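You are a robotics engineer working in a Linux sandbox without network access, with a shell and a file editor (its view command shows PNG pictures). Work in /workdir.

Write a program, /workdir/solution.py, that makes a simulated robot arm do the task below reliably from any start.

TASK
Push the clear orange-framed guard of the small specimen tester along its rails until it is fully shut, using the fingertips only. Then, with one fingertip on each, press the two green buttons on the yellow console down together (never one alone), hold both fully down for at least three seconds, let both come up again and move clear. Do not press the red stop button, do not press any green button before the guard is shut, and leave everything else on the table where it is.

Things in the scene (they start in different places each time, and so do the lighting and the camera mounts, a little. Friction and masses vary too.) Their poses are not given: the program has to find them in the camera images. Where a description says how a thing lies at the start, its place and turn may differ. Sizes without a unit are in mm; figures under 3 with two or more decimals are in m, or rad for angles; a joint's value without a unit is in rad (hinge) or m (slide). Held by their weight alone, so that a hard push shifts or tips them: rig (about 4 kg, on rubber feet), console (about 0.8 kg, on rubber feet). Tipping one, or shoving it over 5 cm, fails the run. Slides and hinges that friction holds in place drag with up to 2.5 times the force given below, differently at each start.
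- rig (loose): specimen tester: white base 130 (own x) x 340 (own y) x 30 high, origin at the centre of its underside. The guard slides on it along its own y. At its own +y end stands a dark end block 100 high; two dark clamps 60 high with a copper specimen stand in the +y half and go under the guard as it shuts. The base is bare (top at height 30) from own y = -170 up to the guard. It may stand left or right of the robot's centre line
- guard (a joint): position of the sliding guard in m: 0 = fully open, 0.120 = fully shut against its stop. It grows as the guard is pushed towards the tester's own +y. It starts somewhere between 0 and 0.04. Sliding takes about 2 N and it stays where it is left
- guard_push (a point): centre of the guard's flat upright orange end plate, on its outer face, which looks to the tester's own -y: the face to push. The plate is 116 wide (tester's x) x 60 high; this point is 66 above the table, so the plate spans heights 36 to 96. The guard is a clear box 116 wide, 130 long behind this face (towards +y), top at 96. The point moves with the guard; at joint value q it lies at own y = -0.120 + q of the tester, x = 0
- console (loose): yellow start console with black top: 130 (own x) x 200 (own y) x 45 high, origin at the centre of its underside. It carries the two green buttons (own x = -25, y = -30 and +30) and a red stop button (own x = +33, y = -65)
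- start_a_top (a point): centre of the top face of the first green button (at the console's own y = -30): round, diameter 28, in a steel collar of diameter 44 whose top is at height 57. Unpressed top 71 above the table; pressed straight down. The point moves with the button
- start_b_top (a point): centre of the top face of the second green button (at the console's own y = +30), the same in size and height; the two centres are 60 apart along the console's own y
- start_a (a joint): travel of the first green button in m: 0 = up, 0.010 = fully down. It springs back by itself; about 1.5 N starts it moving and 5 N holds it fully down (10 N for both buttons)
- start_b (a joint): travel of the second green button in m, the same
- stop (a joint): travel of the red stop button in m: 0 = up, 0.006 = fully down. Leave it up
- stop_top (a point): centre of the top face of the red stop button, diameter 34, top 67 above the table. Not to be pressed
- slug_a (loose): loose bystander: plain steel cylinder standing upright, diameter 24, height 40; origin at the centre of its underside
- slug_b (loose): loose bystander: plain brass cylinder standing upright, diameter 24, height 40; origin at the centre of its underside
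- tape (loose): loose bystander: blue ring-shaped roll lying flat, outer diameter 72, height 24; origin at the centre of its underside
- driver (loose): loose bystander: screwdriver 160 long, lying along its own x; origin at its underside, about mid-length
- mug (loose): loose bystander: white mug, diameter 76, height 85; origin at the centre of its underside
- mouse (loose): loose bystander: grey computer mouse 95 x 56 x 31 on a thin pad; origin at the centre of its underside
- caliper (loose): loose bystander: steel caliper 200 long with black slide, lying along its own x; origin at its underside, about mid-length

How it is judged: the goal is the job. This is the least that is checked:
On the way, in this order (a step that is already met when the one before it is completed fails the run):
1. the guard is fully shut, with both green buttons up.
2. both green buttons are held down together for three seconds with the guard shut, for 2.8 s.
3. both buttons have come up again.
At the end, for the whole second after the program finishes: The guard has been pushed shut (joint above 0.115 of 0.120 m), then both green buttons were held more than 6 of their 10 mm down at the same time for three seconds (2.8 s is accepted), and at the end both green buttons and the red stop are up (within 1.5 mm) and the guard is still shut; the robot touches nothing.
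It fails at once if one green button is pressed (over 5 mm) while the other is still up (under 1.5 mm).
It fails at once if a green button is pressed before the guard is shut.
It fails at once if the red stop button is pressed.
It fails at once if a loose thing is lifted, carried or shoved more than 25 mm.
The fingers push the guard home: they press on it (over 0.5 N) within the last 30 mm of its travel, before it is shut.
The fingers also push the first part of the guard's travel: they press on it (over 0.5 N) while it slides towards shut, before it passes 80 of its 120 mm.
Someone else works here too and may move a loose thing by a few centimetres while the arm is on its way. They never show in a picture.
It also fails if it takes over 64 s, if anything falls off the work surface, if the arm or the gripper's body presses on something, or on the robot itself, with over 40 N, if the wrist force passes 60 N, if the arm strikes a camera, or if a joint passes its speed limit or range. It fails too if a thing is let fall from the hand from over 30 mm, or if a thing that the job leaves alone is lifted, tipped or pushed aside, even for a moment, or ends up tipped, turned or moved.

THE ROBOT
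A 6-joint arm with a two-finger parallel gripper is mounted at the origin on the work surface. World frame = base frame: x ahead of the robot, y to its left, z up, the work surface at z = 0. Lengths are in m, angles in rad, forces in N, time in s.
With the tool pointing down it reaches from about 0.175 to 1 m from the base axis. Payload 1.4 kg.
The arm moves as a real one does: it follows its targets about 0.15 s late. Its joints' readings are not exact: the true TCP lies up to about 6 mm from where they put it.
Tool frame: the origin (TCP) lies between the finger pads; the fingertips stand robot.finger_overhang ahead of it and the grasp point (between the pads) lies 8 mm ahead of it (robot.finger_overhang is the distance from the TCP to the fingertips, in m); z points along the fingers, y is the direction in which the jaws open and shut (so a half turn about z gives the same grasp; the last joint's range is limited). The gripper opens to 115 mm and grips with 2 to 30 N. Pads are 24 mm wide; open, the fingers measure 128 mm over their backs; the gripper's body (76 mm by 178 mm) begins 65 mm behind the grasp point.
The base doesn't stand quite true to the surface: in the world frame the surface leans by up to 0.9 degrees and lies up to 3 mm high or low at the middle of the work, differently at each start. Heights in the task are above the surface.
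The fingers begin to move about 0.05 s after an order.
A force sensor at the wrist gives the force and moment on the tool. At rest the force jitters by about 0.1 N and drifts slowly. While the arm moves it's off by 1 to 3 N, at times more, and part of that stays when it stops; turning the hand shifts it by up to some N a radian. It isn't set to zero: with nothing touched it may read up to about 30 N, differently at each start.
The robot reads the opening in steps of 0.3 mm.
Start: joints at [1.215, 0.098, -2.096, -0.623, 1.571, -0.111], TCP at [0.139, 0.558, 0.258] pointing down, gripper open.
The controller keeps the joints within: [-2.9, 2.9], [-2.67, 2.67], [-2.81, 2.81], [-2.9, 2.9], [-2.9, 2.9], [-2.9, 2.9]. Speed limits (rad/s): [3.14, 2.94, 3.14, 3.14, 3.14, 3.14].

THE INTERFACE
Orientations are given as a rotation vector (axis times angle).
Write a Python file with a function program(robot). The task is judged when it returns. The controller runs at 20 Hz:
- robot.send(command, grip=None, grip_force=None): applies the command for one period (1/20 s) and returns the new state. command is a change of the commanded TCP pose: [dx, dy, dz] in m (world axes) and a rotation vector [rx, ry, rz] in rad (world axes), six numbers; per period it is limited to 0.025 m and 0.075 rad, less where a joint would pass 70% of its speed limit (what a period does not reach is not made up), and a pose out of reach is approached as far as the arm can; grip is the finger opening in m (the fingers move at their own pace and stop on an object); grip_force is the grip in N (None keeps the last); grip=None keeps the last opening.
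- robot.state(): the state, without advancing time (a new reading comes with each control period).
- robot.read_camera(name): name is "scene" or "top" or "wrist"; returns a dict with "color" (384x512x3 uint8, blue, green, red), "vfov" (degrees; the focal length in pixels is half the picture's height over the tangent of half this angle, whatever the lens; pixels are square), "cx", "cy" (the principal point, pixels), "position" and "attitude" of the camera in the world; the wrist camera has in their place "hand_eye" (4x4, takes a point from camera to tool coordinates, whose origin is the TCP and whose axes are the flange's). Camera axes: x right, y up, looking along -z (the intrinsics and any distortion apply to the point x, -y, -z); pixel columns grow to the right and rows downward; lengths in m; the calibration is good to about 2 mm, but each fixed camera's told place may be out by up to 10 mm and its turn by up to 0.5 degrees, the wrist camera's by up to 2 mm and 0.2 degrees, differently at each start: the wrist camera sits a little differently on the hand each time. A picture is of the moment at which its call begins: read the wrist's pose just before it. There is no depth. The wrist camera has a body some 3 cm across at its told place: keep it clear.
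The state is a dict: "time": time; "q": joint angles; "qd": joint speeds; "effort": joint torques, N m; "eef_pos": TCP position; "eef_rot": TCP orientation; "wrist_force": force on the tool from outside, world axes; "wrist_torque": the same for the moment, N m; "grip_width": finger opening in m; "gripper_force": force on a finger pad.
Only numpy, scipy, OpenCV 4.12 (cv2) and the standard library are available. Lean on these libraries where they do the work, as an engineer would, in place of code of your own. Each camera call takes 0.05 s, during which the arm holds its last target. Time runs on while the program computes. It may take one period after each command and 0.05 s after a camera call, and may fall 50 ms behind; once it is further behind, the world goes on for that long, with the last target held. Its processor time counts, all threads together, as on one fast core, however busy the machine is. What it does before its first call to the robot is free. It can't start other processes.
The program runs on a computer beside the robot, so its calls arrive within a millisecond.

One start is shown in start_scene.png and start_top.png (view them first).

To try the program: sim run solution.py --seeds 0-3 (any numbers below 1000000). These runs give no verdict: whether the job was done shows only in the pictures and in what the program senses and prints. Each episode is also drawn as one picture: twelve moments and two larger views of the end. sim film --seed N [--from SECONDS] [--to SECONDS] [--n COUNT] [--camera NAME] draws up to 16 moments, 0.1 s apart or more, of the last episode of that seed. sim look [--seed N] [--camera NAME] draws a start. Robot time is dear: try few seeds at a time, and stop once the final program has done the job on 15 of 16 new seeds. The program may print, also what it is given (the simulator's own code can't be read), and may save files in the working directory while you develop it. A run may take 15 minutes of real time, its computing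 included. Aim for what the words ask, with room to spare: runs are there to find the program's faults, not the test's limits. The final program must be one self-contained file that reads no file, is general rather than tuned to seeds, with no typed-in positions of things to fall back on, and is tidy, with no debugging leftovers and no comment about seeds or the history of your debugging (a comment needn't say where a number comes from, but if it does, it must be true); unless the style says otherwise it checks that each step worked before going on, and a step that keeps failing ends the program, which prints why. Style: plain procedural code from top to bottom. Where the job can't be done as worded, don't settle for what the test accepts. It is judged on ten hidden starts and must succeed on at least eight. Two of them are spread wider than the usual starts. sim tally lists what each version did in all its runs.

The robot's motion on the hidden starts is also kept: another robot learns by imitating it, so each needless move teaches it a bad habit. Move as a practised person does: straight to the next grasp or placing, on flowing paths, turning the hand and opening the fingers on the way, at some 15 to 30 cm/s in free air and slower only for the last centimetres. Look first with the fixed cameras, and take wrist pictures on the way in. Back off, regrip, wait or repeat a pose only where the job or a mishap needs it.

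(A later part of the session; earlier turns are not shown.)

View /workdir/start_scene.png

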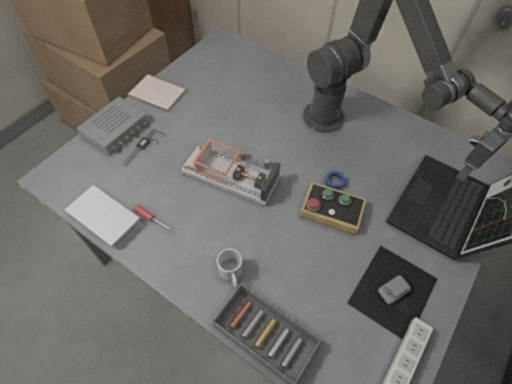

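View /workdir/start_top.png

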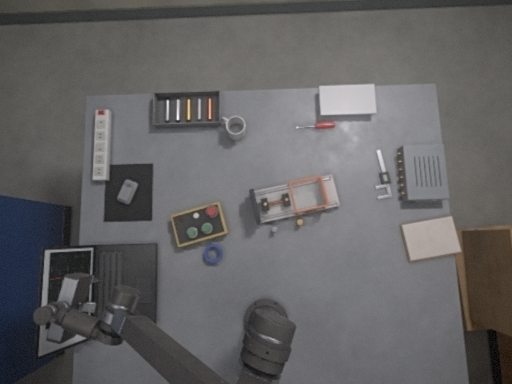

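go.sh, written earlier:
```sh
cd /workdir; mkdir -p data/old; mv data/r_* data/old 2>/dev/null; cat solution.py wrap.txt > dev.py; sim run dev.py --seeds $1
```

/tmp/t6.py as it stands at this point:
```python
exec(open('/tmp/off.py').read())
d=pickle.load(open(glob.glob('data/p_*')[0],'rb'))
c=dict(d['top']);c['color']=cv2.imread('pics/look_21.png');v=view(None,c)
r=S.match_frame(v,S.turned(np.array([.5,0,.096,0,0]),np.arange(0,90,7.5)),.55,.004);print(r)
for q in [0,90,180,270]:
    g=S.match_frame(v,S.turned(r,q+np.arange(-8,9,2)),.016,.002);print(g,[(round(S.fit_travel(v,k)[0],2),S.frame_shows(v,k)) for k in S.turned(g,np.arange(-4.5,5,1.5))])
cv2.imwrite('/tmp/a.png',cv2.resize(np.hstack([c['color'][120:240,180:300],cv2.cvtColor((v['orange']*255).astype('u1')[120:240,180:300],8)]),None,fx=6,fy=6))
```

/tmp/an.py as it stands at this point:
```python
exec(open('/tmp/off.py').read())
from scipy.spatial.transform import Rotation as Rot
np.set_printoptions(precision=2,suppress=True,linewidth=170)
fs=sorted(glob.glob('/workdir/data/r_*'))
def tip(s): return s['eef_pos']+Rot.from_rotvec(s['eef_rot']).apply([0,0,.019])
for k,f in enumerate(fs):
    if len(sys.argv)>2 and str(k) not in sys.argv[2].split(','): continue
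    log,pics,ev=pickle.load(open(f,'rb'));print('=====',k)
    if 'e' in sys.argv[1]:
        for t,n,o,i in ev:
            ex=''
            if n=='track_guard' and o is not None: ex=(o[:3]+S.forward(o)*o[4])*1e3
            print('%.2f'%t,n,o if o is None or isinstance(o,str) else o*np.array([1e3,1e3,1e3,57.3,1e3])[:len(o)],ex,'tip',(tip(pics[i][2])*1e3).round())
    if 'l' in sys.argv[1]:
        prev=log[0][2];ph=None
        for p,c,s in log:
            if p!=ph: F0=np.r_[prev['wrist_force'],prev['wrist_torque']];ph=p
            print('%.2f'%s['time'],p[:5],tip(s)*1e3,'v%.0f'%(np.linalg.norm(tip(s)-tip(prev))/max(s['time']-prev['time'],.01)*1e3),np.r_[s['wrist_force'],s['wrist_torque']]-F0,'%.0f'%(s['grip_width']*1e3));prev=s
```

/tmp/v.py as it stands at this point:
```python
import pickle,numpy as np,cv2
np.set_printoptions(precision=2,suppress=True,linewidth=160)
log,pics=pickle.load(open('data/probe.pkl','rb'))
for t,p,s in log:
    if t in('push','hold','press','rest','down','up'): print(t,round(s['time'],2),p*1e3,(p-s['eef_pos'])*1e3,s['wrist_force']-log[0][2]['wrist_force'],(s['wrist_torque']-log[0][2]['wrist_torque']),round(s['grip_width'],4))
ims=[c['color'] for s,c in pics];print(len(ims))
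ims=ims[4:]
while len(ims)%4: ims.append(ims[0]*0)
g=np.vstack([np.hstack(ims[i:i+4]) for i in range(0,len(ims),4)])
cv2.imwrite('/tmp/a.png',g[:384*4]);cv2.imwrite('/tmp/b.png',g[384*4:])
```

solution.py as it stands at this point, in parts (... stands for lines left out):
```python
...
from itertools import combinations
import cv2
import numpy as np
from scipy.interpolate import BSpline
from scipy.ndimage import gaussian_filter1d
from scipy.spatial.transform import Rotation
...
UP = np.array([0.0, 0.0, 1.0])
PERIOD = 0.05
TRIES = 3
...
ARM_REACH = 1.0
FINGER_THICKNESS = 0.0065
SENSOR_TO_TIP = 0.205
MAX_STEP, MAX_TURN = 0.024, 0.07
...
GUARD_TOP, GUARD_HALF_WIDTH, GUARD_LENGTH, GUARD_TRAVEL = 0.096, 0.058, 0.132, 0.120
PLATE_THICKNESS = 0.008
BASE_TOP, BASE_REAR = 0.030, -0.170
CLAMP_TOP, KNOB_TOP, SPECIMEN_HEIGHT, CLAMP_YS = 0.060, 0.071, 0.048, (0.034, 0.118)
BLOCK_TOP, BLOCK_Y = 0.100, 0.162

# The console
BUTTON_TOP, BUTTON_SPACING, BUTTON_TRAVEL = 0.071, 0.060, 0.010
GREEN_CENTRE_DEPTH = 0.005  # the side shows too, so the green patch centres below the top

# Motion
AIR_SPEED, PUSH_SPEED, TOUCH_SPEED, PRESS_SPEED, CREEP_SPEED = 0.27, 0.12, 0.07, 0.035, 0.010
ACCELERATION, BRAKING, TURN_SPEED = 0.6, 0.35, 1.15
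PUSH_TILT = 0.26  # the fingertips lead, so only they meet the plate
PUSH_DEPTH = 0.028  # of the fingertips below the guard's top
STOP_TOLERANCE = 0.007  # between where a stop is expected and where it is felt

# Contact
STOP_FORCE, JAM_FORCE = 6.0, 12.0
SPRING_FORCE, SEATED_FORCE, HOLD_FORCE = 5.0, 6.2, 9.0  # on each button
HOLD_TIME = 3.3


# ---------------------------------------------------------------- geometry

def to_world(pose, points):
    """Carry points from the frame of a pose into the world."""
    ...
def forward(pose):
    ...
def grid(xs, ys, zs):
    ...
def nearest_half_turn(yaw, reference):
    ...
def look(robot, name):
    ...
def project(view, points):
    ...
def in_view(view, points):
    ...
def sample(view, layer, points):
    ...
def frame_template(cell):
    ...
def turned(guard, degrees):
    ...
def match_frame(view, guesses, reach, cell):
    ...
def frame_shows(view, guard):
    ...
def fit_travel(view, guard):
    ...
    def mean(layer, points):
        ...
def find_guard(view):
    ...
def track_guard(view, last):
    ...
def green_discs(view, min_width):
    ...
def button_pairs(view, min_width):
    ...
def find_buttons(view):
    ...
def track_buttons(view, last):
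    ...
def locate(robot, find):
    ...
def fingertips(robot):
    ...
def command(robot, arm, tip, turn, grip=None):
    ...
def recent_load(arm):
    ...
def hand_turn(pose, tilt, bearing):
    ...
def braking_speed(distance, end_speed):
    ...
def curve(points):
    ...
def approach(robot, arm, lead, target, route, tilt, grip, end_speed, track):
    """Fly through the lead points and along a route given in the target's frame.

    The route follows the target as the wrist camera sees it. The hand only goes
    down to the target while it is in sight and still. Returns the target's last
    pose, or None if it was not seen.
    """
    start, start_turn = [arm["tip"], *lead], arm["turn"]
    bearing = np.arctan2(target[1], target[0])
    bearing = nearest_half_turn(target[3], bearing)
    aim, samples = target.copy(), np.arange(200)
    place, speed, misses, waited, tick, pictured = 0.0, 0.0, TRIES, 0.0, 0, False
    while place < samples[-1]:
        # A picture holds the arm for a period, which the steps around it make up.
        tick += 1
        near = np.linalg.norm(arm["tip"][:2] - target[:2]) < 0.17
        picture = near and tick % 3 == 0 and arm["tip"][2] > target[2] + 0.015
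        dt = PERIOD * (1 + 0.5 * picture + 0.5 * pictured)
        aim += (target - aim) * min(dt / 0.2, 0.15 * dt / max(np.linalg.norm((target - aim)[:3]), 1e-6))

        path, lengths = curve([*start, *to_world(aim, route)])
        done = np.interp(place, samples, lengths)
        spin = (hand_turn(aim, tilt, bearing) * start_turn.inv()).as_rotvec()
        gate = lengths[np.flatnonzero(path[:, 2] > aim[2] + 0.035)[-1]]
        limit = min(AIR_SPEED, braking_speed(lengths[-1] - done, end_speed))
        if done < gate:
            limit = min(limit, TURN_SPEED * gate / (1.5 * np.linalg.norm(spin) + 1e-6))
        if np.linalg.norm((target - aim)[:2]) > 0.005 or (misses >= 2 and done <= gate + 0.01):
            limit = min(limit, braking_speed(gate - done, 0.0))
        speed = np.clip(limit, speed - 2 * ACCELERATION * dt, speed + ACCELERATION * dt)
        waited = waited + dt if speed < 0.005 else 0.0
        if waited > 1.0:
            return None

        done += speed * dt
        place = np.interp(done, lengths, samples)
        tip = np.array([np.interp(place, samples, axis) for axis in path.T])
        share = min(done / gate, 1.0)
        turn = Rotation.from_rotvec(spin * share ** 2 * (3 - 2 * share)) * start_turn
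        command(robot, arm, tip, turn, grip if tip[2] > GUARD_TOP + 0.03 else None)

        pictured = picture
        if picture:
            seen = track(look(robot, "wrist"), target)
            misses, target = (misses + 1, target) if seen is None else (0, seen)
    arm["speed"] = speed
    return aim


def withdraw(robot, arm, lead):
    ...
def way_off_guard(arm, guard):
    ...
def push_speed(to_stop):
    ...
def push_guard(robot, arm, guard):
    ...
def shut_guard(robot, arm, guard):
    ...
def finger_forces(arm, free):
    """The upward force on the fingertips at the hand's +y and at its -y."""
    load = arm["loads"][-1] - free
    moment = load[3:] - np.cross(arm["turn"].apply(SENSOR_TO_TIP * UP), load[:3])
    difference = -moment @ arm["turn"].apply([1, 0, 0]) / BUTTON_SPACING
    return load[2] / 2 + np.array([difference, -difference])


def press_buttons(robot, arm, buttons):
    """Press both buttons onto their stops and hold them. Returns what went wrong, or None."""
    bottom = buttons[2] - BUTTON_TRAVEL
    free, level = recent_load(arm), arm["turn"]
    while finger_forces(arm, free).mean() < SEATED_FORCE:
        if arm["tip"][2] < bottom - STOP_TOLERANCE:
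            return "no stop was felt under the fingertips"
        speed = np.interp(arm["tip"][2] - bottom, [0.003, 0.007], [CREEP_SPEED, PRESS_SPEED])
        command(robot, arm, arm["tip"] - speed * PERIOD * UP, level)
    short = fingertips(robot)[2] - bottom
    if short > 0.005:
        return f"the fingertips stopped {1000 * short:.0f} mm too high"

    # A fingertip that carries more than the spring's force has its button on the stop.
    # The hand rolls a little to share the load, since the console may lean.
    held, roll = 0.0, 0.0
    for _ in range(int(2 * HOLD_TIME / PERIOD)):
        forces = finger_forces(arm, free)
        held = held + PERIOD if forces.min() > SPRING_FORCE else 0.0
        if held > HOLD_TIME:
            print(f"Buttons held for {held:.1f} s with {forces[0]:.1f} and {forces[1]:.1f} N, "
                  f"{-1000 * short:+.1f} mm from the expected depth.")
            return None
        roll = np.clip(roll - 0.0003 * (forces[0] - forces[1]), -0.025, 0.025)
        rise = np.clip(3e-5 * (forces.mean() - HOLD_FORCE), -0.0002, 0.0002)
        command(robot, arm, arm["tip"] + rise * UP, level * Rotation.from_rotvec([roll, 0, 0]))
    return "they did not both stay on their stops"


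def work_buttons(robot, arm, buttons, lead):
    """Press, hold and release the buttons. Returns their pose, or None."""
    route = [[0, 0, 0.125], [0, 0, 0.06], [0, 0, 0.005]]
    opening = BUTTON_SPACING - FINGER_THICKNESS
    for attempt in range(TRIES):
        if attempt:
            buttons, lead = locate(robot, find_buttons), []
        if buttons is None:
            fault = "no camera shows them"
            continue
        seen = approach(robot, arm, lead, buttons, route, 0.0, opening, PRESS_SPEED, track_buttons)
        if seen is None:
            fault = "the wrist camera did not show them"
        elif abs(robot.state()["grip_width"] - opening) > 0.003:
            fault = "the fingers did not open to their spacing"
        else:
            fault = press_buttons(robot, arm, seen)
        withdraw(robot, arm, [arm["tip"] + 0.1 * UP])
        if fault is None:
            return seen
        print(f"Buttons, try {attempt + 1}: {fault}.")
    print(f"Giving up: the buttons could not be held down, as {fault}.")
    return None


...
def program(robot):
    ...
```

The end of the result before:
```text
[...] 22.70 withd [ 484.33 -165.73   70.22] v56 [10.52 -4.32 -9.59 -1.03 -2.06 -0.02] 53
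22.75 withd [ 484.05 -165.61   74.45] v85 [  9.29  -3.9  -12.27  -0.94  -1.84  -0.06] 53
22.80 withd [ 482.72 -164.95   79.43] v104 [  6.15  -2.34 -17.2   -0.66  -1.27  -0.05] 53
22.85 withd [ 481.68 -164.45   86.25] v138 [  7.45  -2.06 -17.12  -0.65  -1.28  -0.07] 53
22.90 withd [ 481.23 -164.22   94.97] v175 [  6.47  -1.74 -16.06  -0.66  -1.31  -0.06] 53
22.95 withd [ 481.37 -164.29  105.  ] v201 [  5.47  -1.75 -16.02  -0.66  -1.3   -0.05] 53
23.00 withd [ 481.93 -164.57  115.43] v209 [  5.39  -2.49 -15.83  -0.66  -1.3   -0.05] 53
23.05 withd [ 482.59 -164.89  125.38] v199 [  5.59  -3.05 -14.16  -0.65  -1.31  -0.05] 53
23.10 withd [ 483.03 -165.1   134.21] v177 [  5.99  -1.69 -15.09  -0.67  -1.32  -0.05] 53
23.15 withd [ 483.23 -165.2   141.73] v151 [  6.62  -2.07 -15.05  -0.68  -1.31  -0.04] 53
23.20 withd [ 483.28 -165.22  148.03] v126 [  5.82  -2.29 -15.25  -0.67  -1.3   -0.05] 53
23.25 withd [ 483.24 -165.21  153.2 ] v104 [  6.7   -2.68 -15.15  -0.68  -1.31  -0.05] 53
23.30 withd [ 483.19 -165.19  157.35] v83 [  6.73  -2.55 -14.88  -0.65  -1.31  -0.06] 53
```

```bash
cd /workdir; python3 - <<'E'
s=open('solution.py').read()
a=s.index('    while finger_forces(arm, free).mean()');b=s.index('def work_buttons')
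s=s[:a]+'''    while finger_forces(arm, free).mean() < SEATED_FORCE:
        if arm["tip"][2] < bottom - STOP_TOLERANCE:
            return "no stop was felt under the fingertips"
        speed = np.interp(arm["tip"][2] - bottom, [0.002, 0.007], [0.8 * CREEP_SPEED, PRESS_SPEED])
        command(robot, arm, arm["tip"] - speed * PERIOD * UP, level)
    short = fingertips(robot)[2] - bottom
    if short > 0.005:
        return f"the fingertips stopped {1000 * short:.0f} mm too high"
    command(robot, arm, arm["tip"] + 0.0004 * UP, level)  # the arm lags, so its target has run on

    # A fingertip that carries more than the spring's force has its button on the stop.
    # The console may lean, so the hand rolls a little towards a fingertip that does not.
    held, roll = 0.0, 0.0
    for _ in range(int(2 * HOLD_TIME / PERIOD)):
        forces = finger_forces(arm, free)
        seated = forces.min() > (SPRING_FORCE - 1.0 if held else SPRING_FORCE + 0.5)
        held = held + PERIOD if seated else 0.0
        if held > HOLD_TIME:
            print(f"Buttons held for {held:.1f} s with {forces[0]:.1f} and {forces[1]:.1f} N, "
                  f"{-1000 * short:+.1f} mm from the expected depth.")
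            return None
        if forces.min() < SEATED_FORCE and np.ptp(forces) > 2.0:
            roll = np.clip(roll + 0.015 * PERIOD * np.sign(forces[1] - forces[0]), -0.03, 0.03)
        excess = forces.mean() - np.clip(forces.mean(), *HOLD_FORCES)
        rise = PERIOD * np.clip(0.0005 * excess, -0.001, 0.002)
        command(robot, arm, arm["tip"] + rise * UP, level * Rotation.from_rotvec([roll, 0, 0]))
    return "they did not both stay on their stops"


'''+s[b:]
s=s.replace("SPRING_FORCE, SEATED_FORCE, HOLD_FORCE = 5.0, 6.2, 9.0","SPRING_FORCE, SEATED_FORCE, HOLD_FORCES = 5.0, 6.5, (8.5, 12.0)")
s=s.replace("[[0, 0, 0.125], [0, 0, 0.06]","[[0, 0, 0.12], [0, 0, 0.06]").replace('[arm["tip"] + 0.1 * UP]','[arm["tip"] + 0.12 * UP]')
s=s.replace("= 0.6, 0.35, 1.15","= 0.6, 0.28, 1.15").replace("> target[2] + 0.015","> target[2] + 0.012").replace("HOLD_TIME = 3.3","HOLD_TIME = 3.25")
open('solution.py','w').write(s)
E
cat >> /tmp/an.py <<'E'
    if 'h' in sys.argv[1]:
        P=[i for i,l in enumerate(log) if l[0]=='press_buttons']
        if not P: continue
        L=np.array([np.r_[s['wrist_force'],s['wrist_torque']] for _,_,s in log]);free=L[P[0]-4:P[0]].mean(0)
        out=[]
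        for i in P:
            arm={'loads':[L[i]],'turn':Rot.from_rotvec(log[i][2]['eef_rot'])};out.append(np.r_[S.finger_forces(arm,free),tip(log[i][2])[2]*1e3,log[i][1][3]*1e3])
        out=np.array(out);j=np.argmax(out[:,:2].mean(1)>6.5)
        idx=list(range(max(j-12,0),j-2,3))+list(range(j-2,min(j+14,len(out))))+list(range(j+14,len(out),6))
        print(' '.join('%s%.1f/%.1f'%('|' if i==j else '',*out[i,:2]) for i in idx),'roll mrad %.1f'%out[:,3].sum(),'n',j,len(out), 'z',out[j,2].round(1),out[-1,2].round(1))
E
bash go.sh 1-4; python3 /tmp/an.py eh
```

```text
seed 1: ran (17.1 s)
  peaks (forces smoothed over 0.04 s; joint_speed as a share of its limit): {'wrist_N': 21.61, 'joint_speed': 0.28}
  printed:
    Guard shut: stop felt +2.0 mm from where it was expected.
    Buttons held for 3.3 s with 7.3 and 12.5 N, +2.6 mm from the expected depth.
    Done: both buttons are up again and the hand is clear.
seed 2: ran (15.1 s)
  peaks (forces smoothed over 0.04 s; joint_speed as a share of its limit): {'wrist_N': 20.13, 'joint_speed': 0.22}
  printed:
    Guard shut: stop felt +3.6 mm from where it was expected.
    Buttons held for 3.3 s with 8.9 and 8.1 N, -0.2 mm from the expected depth.
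    Done: both buttons are up again and the hand is clear.
seed 3: ran (18.05 s)
  peaks (forces smoothed over 0.04 s; joint_speed as a share of its limit): {'wrist_N': 24.21, 'joint_speed': 0.31}
  printed:
    Guard shut: stop felt +4.5 mm from where it was expected.
    Buttons held for 3.3 s with 9.3 and 8.1 N, +0.4 mm from the expected depth.
    Done: both buttons are up again and the hand is clear.
seed 4: ran (14.95 s)
  peaks (forces smoothed over 0.04 s; joint_speed as a share of its limit): {'wrist_N': 21.5, 'joint_speed': 0.27}
  printed:
    Guard shut: stop felt +2.7 mm from where it was expected.
    Buttons held for 3.3 s with 7.6 and 10.0 N, +0.6 mm from the expected depth.
    Done: both buttons are up again and the hand is clear.
seed 1 drawn, picture: /workdir/pics/film_7_1.png
seed 2 drawn, picture: /workdir/pics/film_7_2.png
seed 3 drawn, picture: /workdir/pics/film_7_3.png
seed 4 drawn, picture: /workdir/pics/film_7_4.png
4 run
===== 0
0.05 find_guard [454.6 140.3  96.    4.  109. ]  tip [139. 558. 238.]
0.05 find_buttons [ 515.46 -147.77   71.      2.61]  tip [139. 558. 238.]
1.75 track_guard None  tip [344. 269. 213.]
1.95 track_guard [463.83 139.43  92.     5.   109.  ] [454.33 248.01  92.  ] tip [374. 226. 207.]
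2.15 track_guard [462.56 140.83  92.     4.   107.5 ] [455.06 248.07  92.  ] tip [405. 182. 197.]
2.35 track_guard [459.96 142.15  92.     4.   106.5 ] [452.53 248.39  92.  ] tip [439. 139. 181.]
2.55 track_guard [459.96 142.15  96.     4.   107.5 ] [452.46 249.39  96.  ] tip [463. 105. 153.]
3.00 approach [460.   142.12  95.76   4.   107.46]  tip [463. 105. 153.]
5.55 push_guard None  tip [463. 105. 153.]
7.10 track_buttons None  tip [490.   7. 182.]
7.30 track_buttons [ 528.91 -151.12   79.01    3.56]  tip [498. -46. 179.]
7.50 track_buttons [ 528.87 -151.42   79.56    3.59]  tip [508. -96. 172.]
7.70 track_buttons [ 528.72 -151.6    79.25    3.71]  tip [ 524. -135.  155.]
7.90 track_buttons [ 528.6  -151.5    78.83    3.77]  tip [ 527. -148.  120.]
8.10 approach [ 528.56 -151.49   78.9     3.74]  tip [ 527. -148.  120.]
12.50 press_buttons None  tip [ 527. -148.  120.]
13.50 withdraw None  tip [ 527. -148.  120.]
13.55 track_buttons [ 529.26 -151.96   79.35    3.62]  tip [ 528. -152.  180.]
0.8/5.2 3.0/4.5 4.1/4.5 4.7/4.8 4.0/6.0 4.6/5.6 |13.0/4.6 12.3/5.7 14.2/5.1 14.2/5.1 13.8/5.2 13.8/4.9 13.0/5.2 12.7/4.9 11.8/4.7 11.0/5.5 11.3/6.0 10.3/7.3 8.8/8.7 7.6/9.8 7.4/10.1 7.7/9.7 7.1/10.3 7.0/10.6 7.7/9.7 7.7/9.8 8.0/9.3 7.5/10.0 7.2/10.3 roll mrad -7.5 n 21 88 z 68.3 68.2
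===== 1
0.05 find_guard [ 596.48 -322.5    96.     26.5    96.  ]  tip [139. 558. 238.]
0.05 find_buttons [ 480.56  183.86   71.   -175.14]  tip [139. 558. 238.]
3.40 track_guard None  tip [ 506. -151.  203.]
3.60 track_guard None  tip [ 530. -198.  198.]
3.80 track_guard [ 606.06 -348.94   92.     25.     96.  ] [ 565.49 -261.93   92.  ] tip [ 555. -246.  192.]
4.00 track_guard [ 605.   -346.67   92.     25.     93.5 ] [ 565.49 -261.93   92.  ] tip [ 580. -295.  183.]
4.20 track_guard [ 604.37 -345.31   92.     25.     93.5 ] [ 564.85 -260.57   92.  ] tip [ 606. -351.  169.]
4.40 track_guard [ 603.1  -342.59   92.     25.     91.5 ] [ 564.43 -259.67   92.  ] tip [ 622. -384.  134.]
4.75 approach [ 603.24 -342.89   92.01   25.01   91.75]  tip [ 622. -384.  134.]
7.10 push_guard None  tip [ 622. -384.  134.]
8.95 track_buttons [ 490.34  171.35   74.61 -174.93]  tip [514.  18. 180.]
9.15 track_buttons [ 491.49  170.47   77.53 -174.68]  tip [505.  69. 178.]
9.35 track_buttons [ 491.06  171.13   76.97 -174.63]  tip [500. 115. 174.]
9.55 track_buttons [ 490.75  171.51   76.94 -174.78]  tip [495. 155. 156.]
9.75 track_buttons [ 490.64  171.63   77.57 -174.59]  tip [492. 169. 121.]
9.95 approach [ 490.68  171.58   77.39 -174.63]  tip [492. 169. 121.]
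14.65 press_buttons None  tip [492. 169. 121.]
15.65 withdraw None  tip [492. 169. 121.]
15.70 track_buttons [ 491.38  171.79   76.27 -174.94]  tip [490. 172. 176.]
4.5/2.1 5.1/2.7 5.3/3.2 5.8/3.5 5.5/4.1 5.4/6.8 |6.5/8.8 7.2/10.7 7.5/12.3 8.1/11.5 8.0/11.7 8.2/11.5 8.3/11.3 7.5/12.2 8.4/11.3 7.5/12.2 7.4/12.3 8.5/11.2 7.9/11.9 7.3/12.3 7.8/11.9 7.6/12.2 8.3/11.5 8.1/11.9 7.8/11.9 7.8/11.9 8.0/11.7 7.9/11.8 8.0/11.9 roll mrad 0.0 n 27 94 z 64.8 64.8
===== 2
0.05 find_guard [561.31  90.35  96.    -6.    97.  ]  tip [139. 558. 238.]
0.05 find_buttons [ 635.86 -177.73   71.    -12.73]  tip [139. 558. 238.]
2.20 track_guard [557.37  85.26  88.    -5.5   97.  ] [566.67 181.82  88.  ] tip [444. 194. 207.]
2.40 track_guard [555.12  87.99  88.    -5.5   97.  ] [564.42 184.55  88.  ] tip [477. 153. 199.]
2.60 track_guard [555.12  87.99  92.    -5.5   93.5 ] [564.08 181.06  92.  ] tip [508. 110. 185.]
2.80 track_guard [553.92  91.12  92.    -5.5   91.  ] [562.64 181.7   92.  ] tip [537.  70. 167.]
3.00 track_guard [552.57  92.76  92.    -5.5   90.5 ] [561.24 182.84  92.  ] tip [552.  46. 132.]
3.35 approach [552.77  92.47  91.97  -5.5   90.67]  tip [552.  46. 132.]
5.85 push_guard None  tip [552.  46. 132.]
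7.25 track_buttons None  tip [599. -16. 181.]
7.45 track_buttons [ 628.34 -179.94   71.74  -11.99]  tip [611. -68. 180.]
7.65 track_buttons [ 628.14 -179.67   71.34  -11.62]  tip [ 622. -120.  174.]
7.85 track_buttons [ 628.16 -178.91   72.48  -11.62]  tip [ 628. -163.  153.]
8.05 track_buttons [ 628.01 -178.44   73.1   -12.14]  tip [ 628. -177.  116.]
8.25 approach [ 628.1  -178.62   72.85  -12.01]  tip [ 628. -177.  116.]
12.65 press_buttons None  tip [ 628. -177.  116.]
13.65 withdraw None  tip [ 628. -177.  116.]
13.70 track_buttons [ 628.83 -178.87   73.92  -11.84]  tip [ 628. -179.  174.]
3.6/1.9 5.2/2.0 4.3/3.7 5.2/3.2 5.6/3.3 4.8/5.2 |5.7/10.0 5.6/10.7 5.3/12.0 5.5/11.6 5.2/11.8 4.4/12.5 4.4/12.3 5.0/11.5 4.8/11.5 4.9/10.9 4.8/10.8 5.1/10.3 5.4/9.6 5.5/9.5 5.2/9.6 9.2/6.1 10.3/6.6 8.9/8.1 9.3/7.5 9.3/7.8 9.2/7.9 9.2/8.0 8.7/8.2 roll mrad 7.3 n 21 88 z 63.1 62.9
===== 3
0.05 find_guard [ 581.93 -381.07   96.     10.    112.  ]  tip [139. 557. 237.]
0.05 find_buttons [483.82 113.59  71.    -5.11]  tip [139. 557. 237.]
3.70 track_guard None  tip [ 507. -240.  199.]
3.90 track_guard [ 590.04 -379.65   88.     11.5   112.  ] [ 567.71 -269.9    88.  ] tip [ 529. -288.  193.]
4.10 track_guard [ 589.74 -378.19   88.     11.5   109.  ] [ 568.01 -271.37   88.  ] tip [ 553. -337.  185.]
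4.30 track_guard [ 587.97 -377.01   88.     11.5   109.  ] [ 566.24 -270.2    88.  ] tip [ 580. -383.  168.]
4.50 track_guard [ 585.7  -373.39   88.     11.5   104.5 ] [ 564.87 -270.99   88.  ] tip [ 597. -418.  137.]
4.90 approach [ 585.92 -373.74   88.02   11.5   104.9 ]  tip [ 597. -418.  137.]
7.60 push_guard None  tip [ 597. -418.  137.]
9.15 track_buttons None  tip [523. -73. 180.]
9.35 track_buttons [487.   121.78  71.28  -7.24]  tip [513. -21. 180.]
9.55 track_buttons [488.05 120.7   74.56  -7.06]  tip [502.  33. 177.]
9.75 track_buttons [487.93 121.24  74.67  -6.98]  tip [495.  87. 166.]
9.95 track_buttons [487.64 121.64  74.22  -6.95]  tip [490. 116. 137.]
10.15 track_buttons [486.96 121.85  71.74  -7.06]  tip [488. 121. 105.]
10.25 approach [487.3  121.66  72.92  -7.01]  tip [488. 121. 105.]
15.60 press_buttons None  tip [488. 121. 105.]
16.60 withdraw None  tip [488. 121. 105.]
16.65 track_buttons [487.77 121.79  73.8   -6.86]  tip [487. 123. 174.]
1.6/5.3 3.0/5.0 3.9/4.8 4.0/5.4 4.0/5.3 4.2/6.4 |3.8/13.8 2.7/20.2 2.5/19.4 3.3/18.5 2.7/18.9 2.2/19.0 2.9/18.0 2.6/17.7 2.3/17.4 2.5/16.5 3.0/15.6 2.7/15.1 2.7/14.7 3.0/14.0 2.9/14.2 7.9/9.8 8.2/9.2 8.3/9.3 8.3/9.3 8.3/9.2 8.2/9.4 8.1/9.4 8.2/9.2 7.9/9.5 7.9/9.5 8.9/8.7 roll mrad 11.9 n 24 107 z 62.5 62.3
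```

```bash
cd /workdir; cat > /tmp/ov.py <<'E'
exec(open('/tmp/off.py').read())
rows=[]
for f in sorted(glob.glob('/workdir/data/r_*'))[int(sys.argv[1]):int(sys.argv[2])]:
    log,pics,ev=pickle.load(open(f,'rb'));ims=[]
    for t,n,o,i in ev:
        if n!='track_guard': continue
        v=view(pics[i][2],pics[i][3]);im=pics[i][3]['color'].copy()
        if o is not None:
            w=S.GUARD_HALF_WIDTH;L=S.GUARD_LENGTH
            cv2.polylines(im,[(S.project(v,S.to_world(o,[[-w,.004,0],[w,.004,0],[w,L,0],[-w,L,0]]))*16).astype('i4')],True,(255,255,0),1,16,4)
            cv2.polylines(im,[(S.project(v,S.to_world(o,[[-.03,o[4]-.17,-.066],[.03,o[4]-.17,-.066]]))*16).astype('i4')],True,(0,255,0),1,16,4)
        ims.append(im)
    rows.append(np.hstack(([ims[0]*0]*4+ims)[-4:]))
cv2.imwrite('/tmp/a.png',np.vstack(rows))
E
python3 /tmp/ov.py 0 4
```

View /tmp/a.png

View /workdir/pics/film_7_3.png

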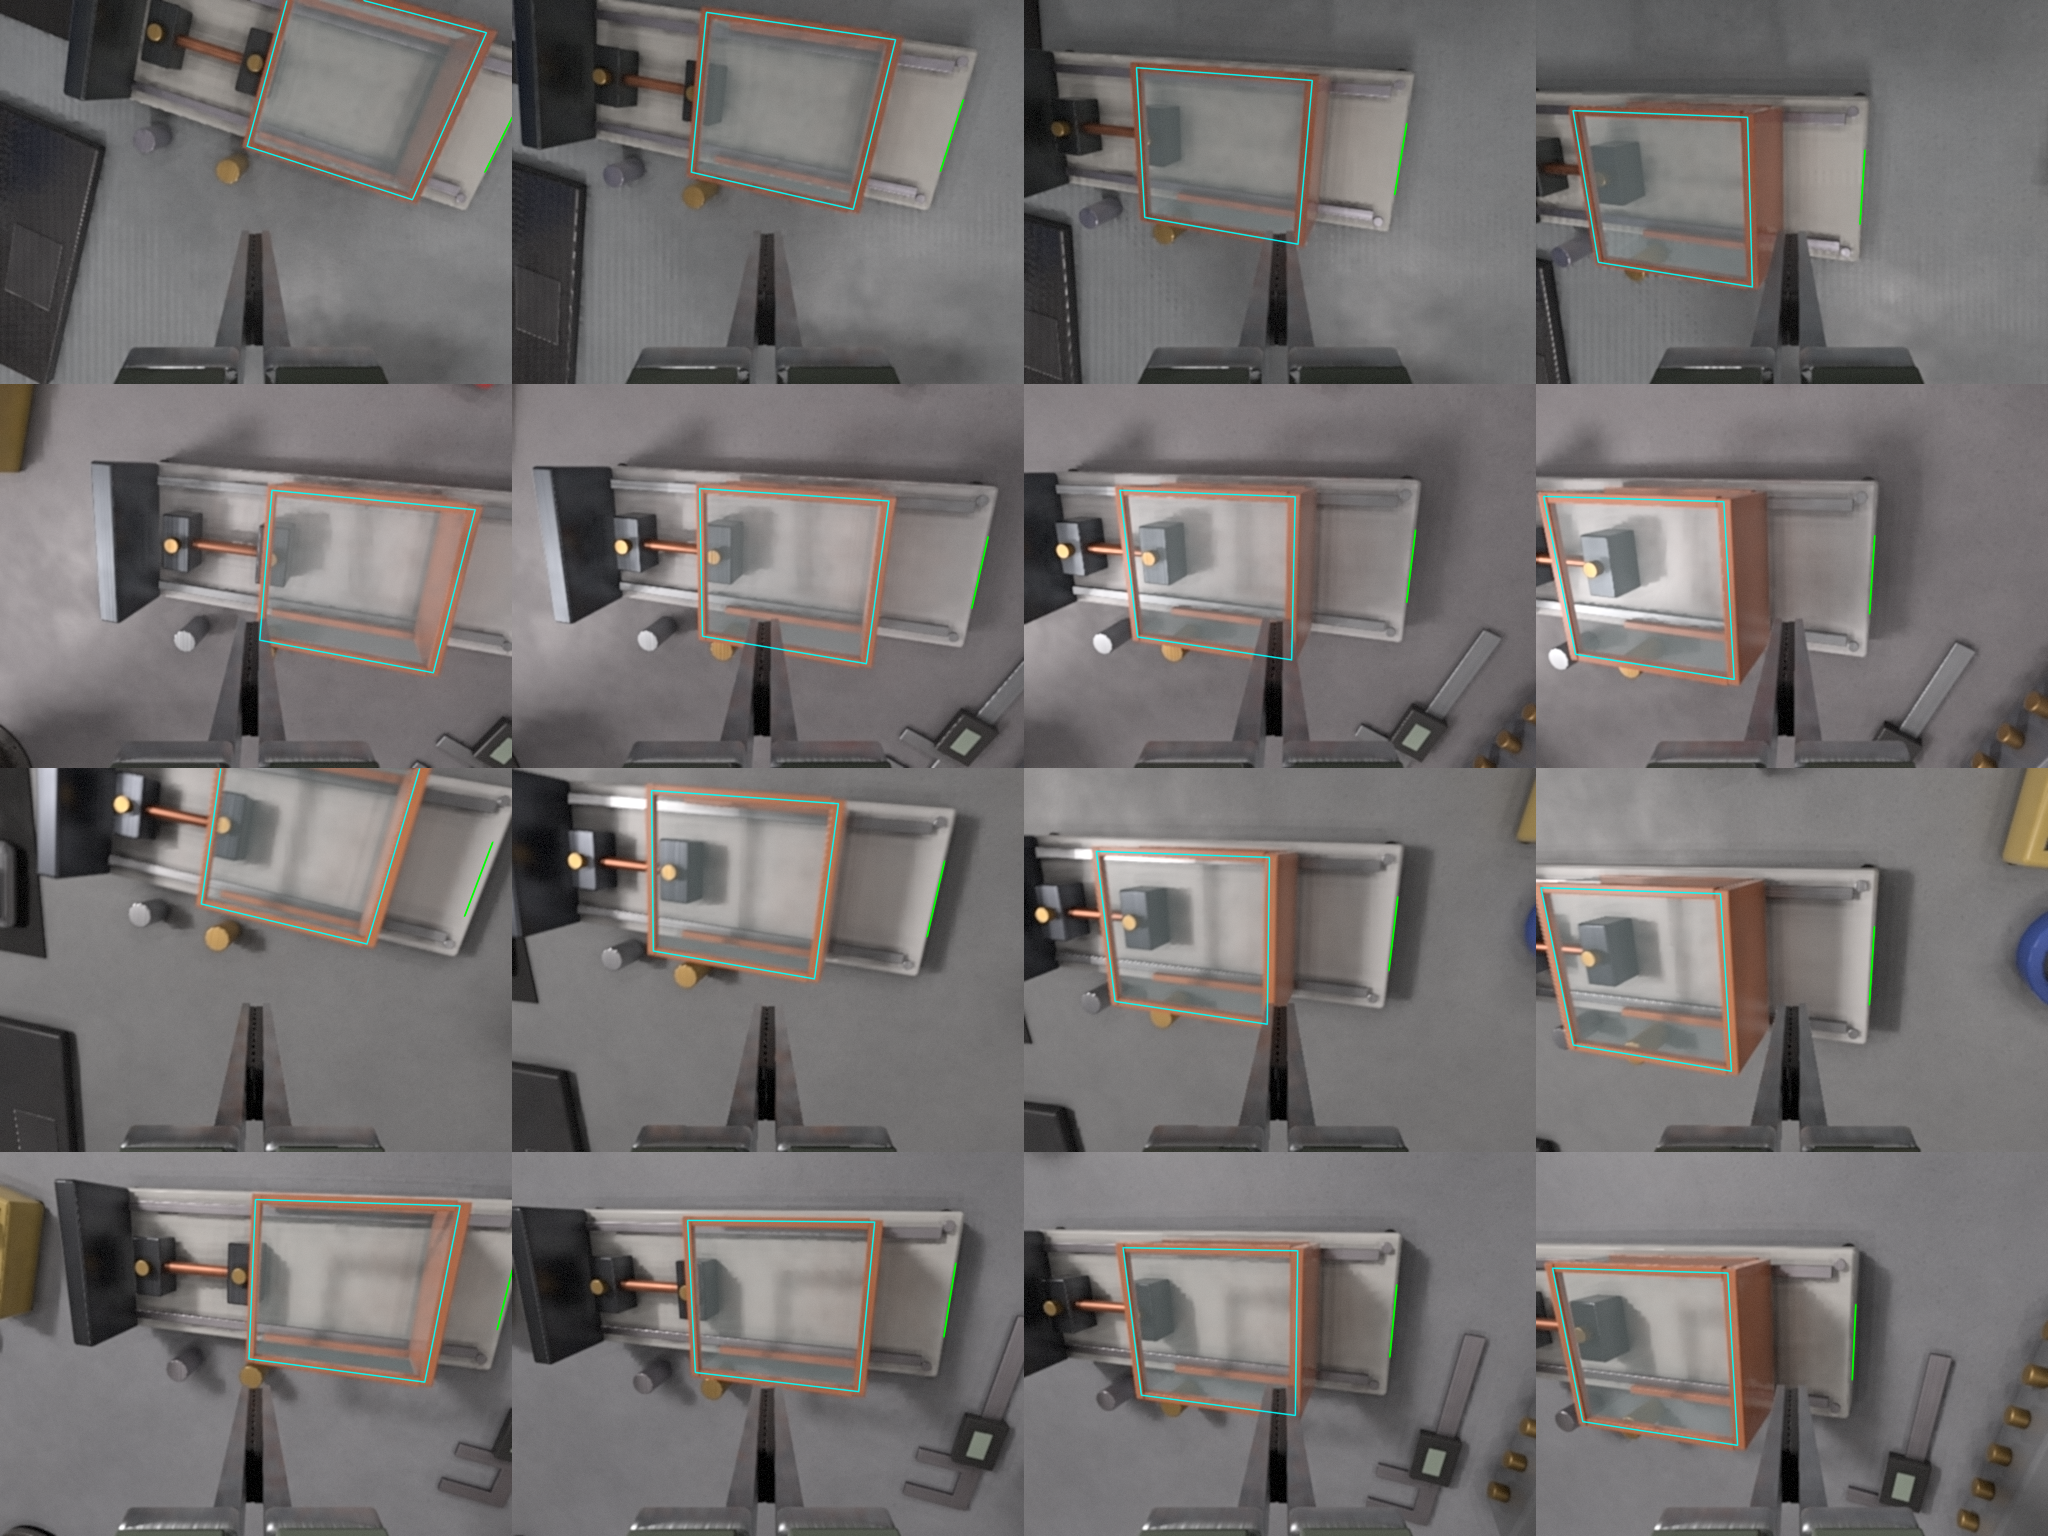

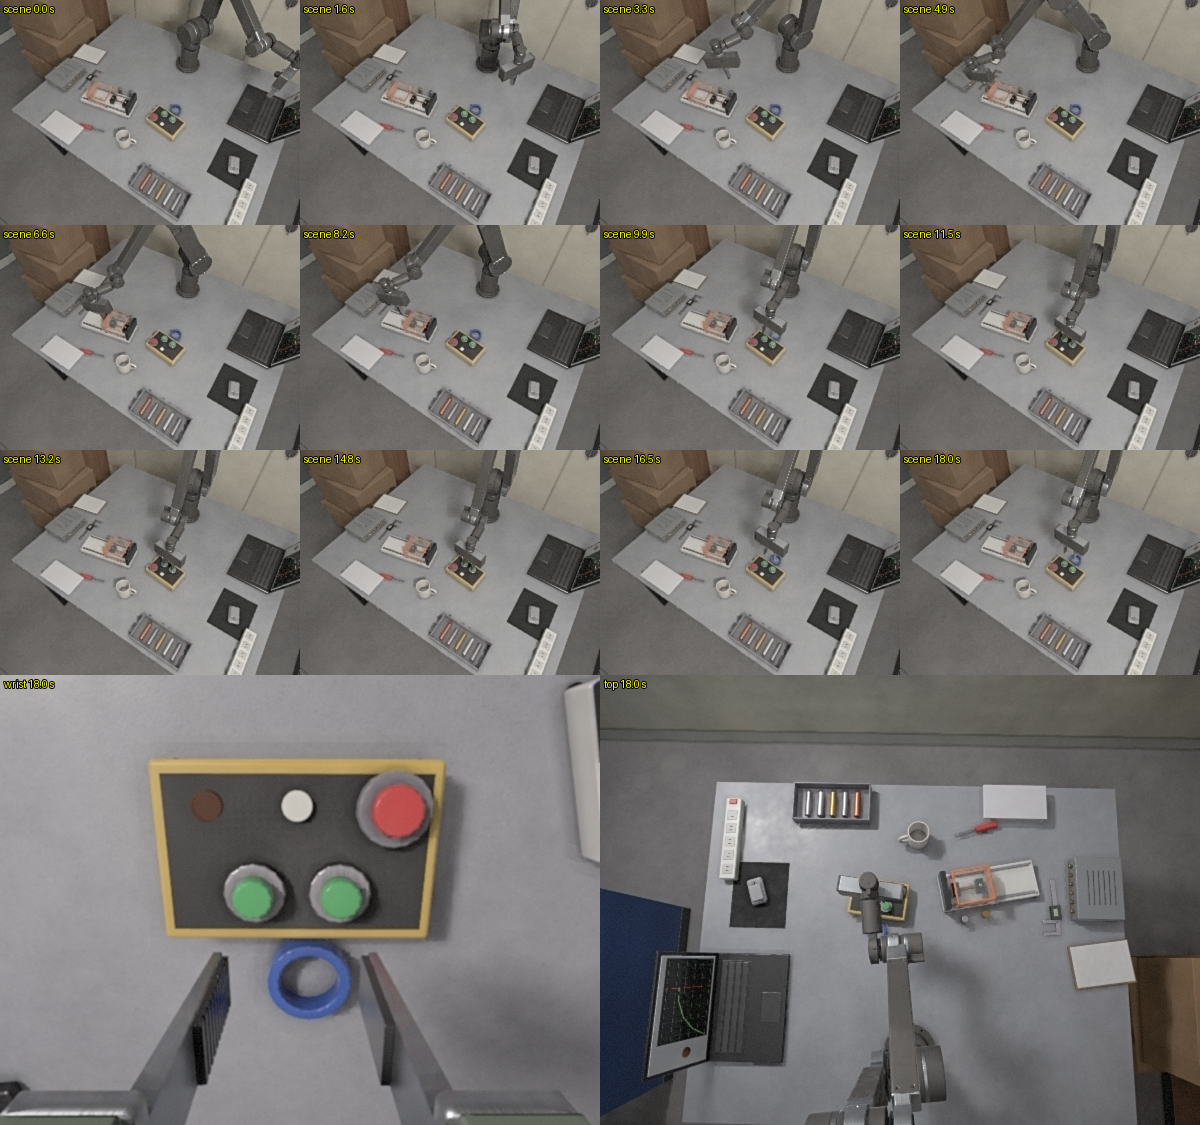

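```bash
cd /workdir; cat > /tmp/cal.py <<'E'
exec(open('/tmp/off.py').read())
from scipy.spatial.transform import Rotation as Rot
np.set_printoptions(precision=1,suppress=True,linewidth=170)
R=[]
for f in sorted(glob.glob('data/r_*')+glob.glob('data/old/r_*')):
    log,pics,ev=pickle.load(open(f,'rb'))
    s=[l[2] for l in log if l[0]=='push_guard'][-1];tip=s['eef_pos']+Rot.from_rotvec(s['eef_rot']).apply([0,0,.019])
    R.append((ev[0][2],[view(pics[i][2],pics[i][3]) for t,n,o,i in ev if n=='track_guard' and o is not None],tip,[o for t,n,o,i in ev if n=='approach'][1][2]+.025))
for w in (.056,.057,.058):
  for L in (.127,.129,.131,.133):
    S.GUARD_HALF_WIDTH=w;S.GUARD_LENGTH=L;dr=[];zb=[];er=[]
    for g,vs,tip,zb0 in R:
        G=[]
        for v in vs:
            r=S.track_guard(v,g)
            if r is not None: g=r;G.append(r)
        u=S.forward(g);G=np.array(G);a=np.cross(u,S.UP)
        dr.append([(G[-1,:3]-G[0,:3])@u,(G[-1,:3]-G[0,:3])@a]);zb.append(G[-2:,2].mean()-zb0);er.append(tip@u+.0065-g[:3]@u-g[4])
    print(w,L,'drift',np.mean(dr,0)*1e3,'zbias',np.array(zb)*1e3,'stop',np.array(er)*1e3)
E
python3 /tmp/cal.py
```

```text
0.056 0.127 drift [-2.1  1.4] zbias [ 3.8 -1.9 -2.4  2.1 -1.9] stop [3.2 3.2 2.1 3.6 5.6]
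0.056 0.129 drift [-0.9  1.3] zbias [ 1.8 -3.9 -2.4  2.1 -1.9] stop [3.2 3.2 2.1 4.1 5.6]
0.056 0.131 drift [-0.7  1.3] zbias [-0.2 -3.9 -4.4  0.1 -1.9] stop [3.2 3.2 2.6 3.6 5.6]
0.056 0.133 drift [0.6 1. ] zbias [-0.2 -5.9 -6.4 -1.9 -5.9] stop [3.2 3.2 2.6 3.6 5.1]
0.057 0.127 drift [-1.2  0.8] zbias [ 1.8 -3.9 -2.4  2.1 -1.9] stop [3.3 3.2 2.1 3.6 5.6]
0.057 0.129 drift [ 0.9 -0. ] zbias [-0.2 -3.9 -6.4 -1.9 -5.9] stop [3.3 3.2 2.1 3.6 5.1]
0.057 0.131 drift [ 1.9 -0.5] zbias [-2.2 -7.9 -6.4 -1.9 -5.9] stop [2.8 2.7 2.1 3.6 5.1]
0.057 0.133 drift [1.9 0. ] zbias [-2.2 -7.9 -6.4 -1.9 -5.9] stop [2.8 2.7 2.1 3.6 5.1]
0.058 0.127 drift [ 0.9 -0.7] zbias [-0.2 -7.9 -6.4 -1.9 -5.9] stop [3.3 2.7 2.1 3.6 5.1]
0.058 0.129 drift [ 3.  -0.4] zbias [-2.2 -7.9 -6.4 -1.9 -5.9] stop [3.3 2.7 2.1 3.6 5.1]
0.058 0.131 drift [ 2.9 -1. ] zbias [ -2.2  -7.9 -10.4  -3.9  -7.9] stop [2.8 2.7 2.1 3.6 5.1]
0.058 0.133 drift [ 5. -2.] zbias [ -6.2  -9.9 -10.4  -5.9  -9.9] stop [2.7 2.7 2.1 3.6 4.6]
```

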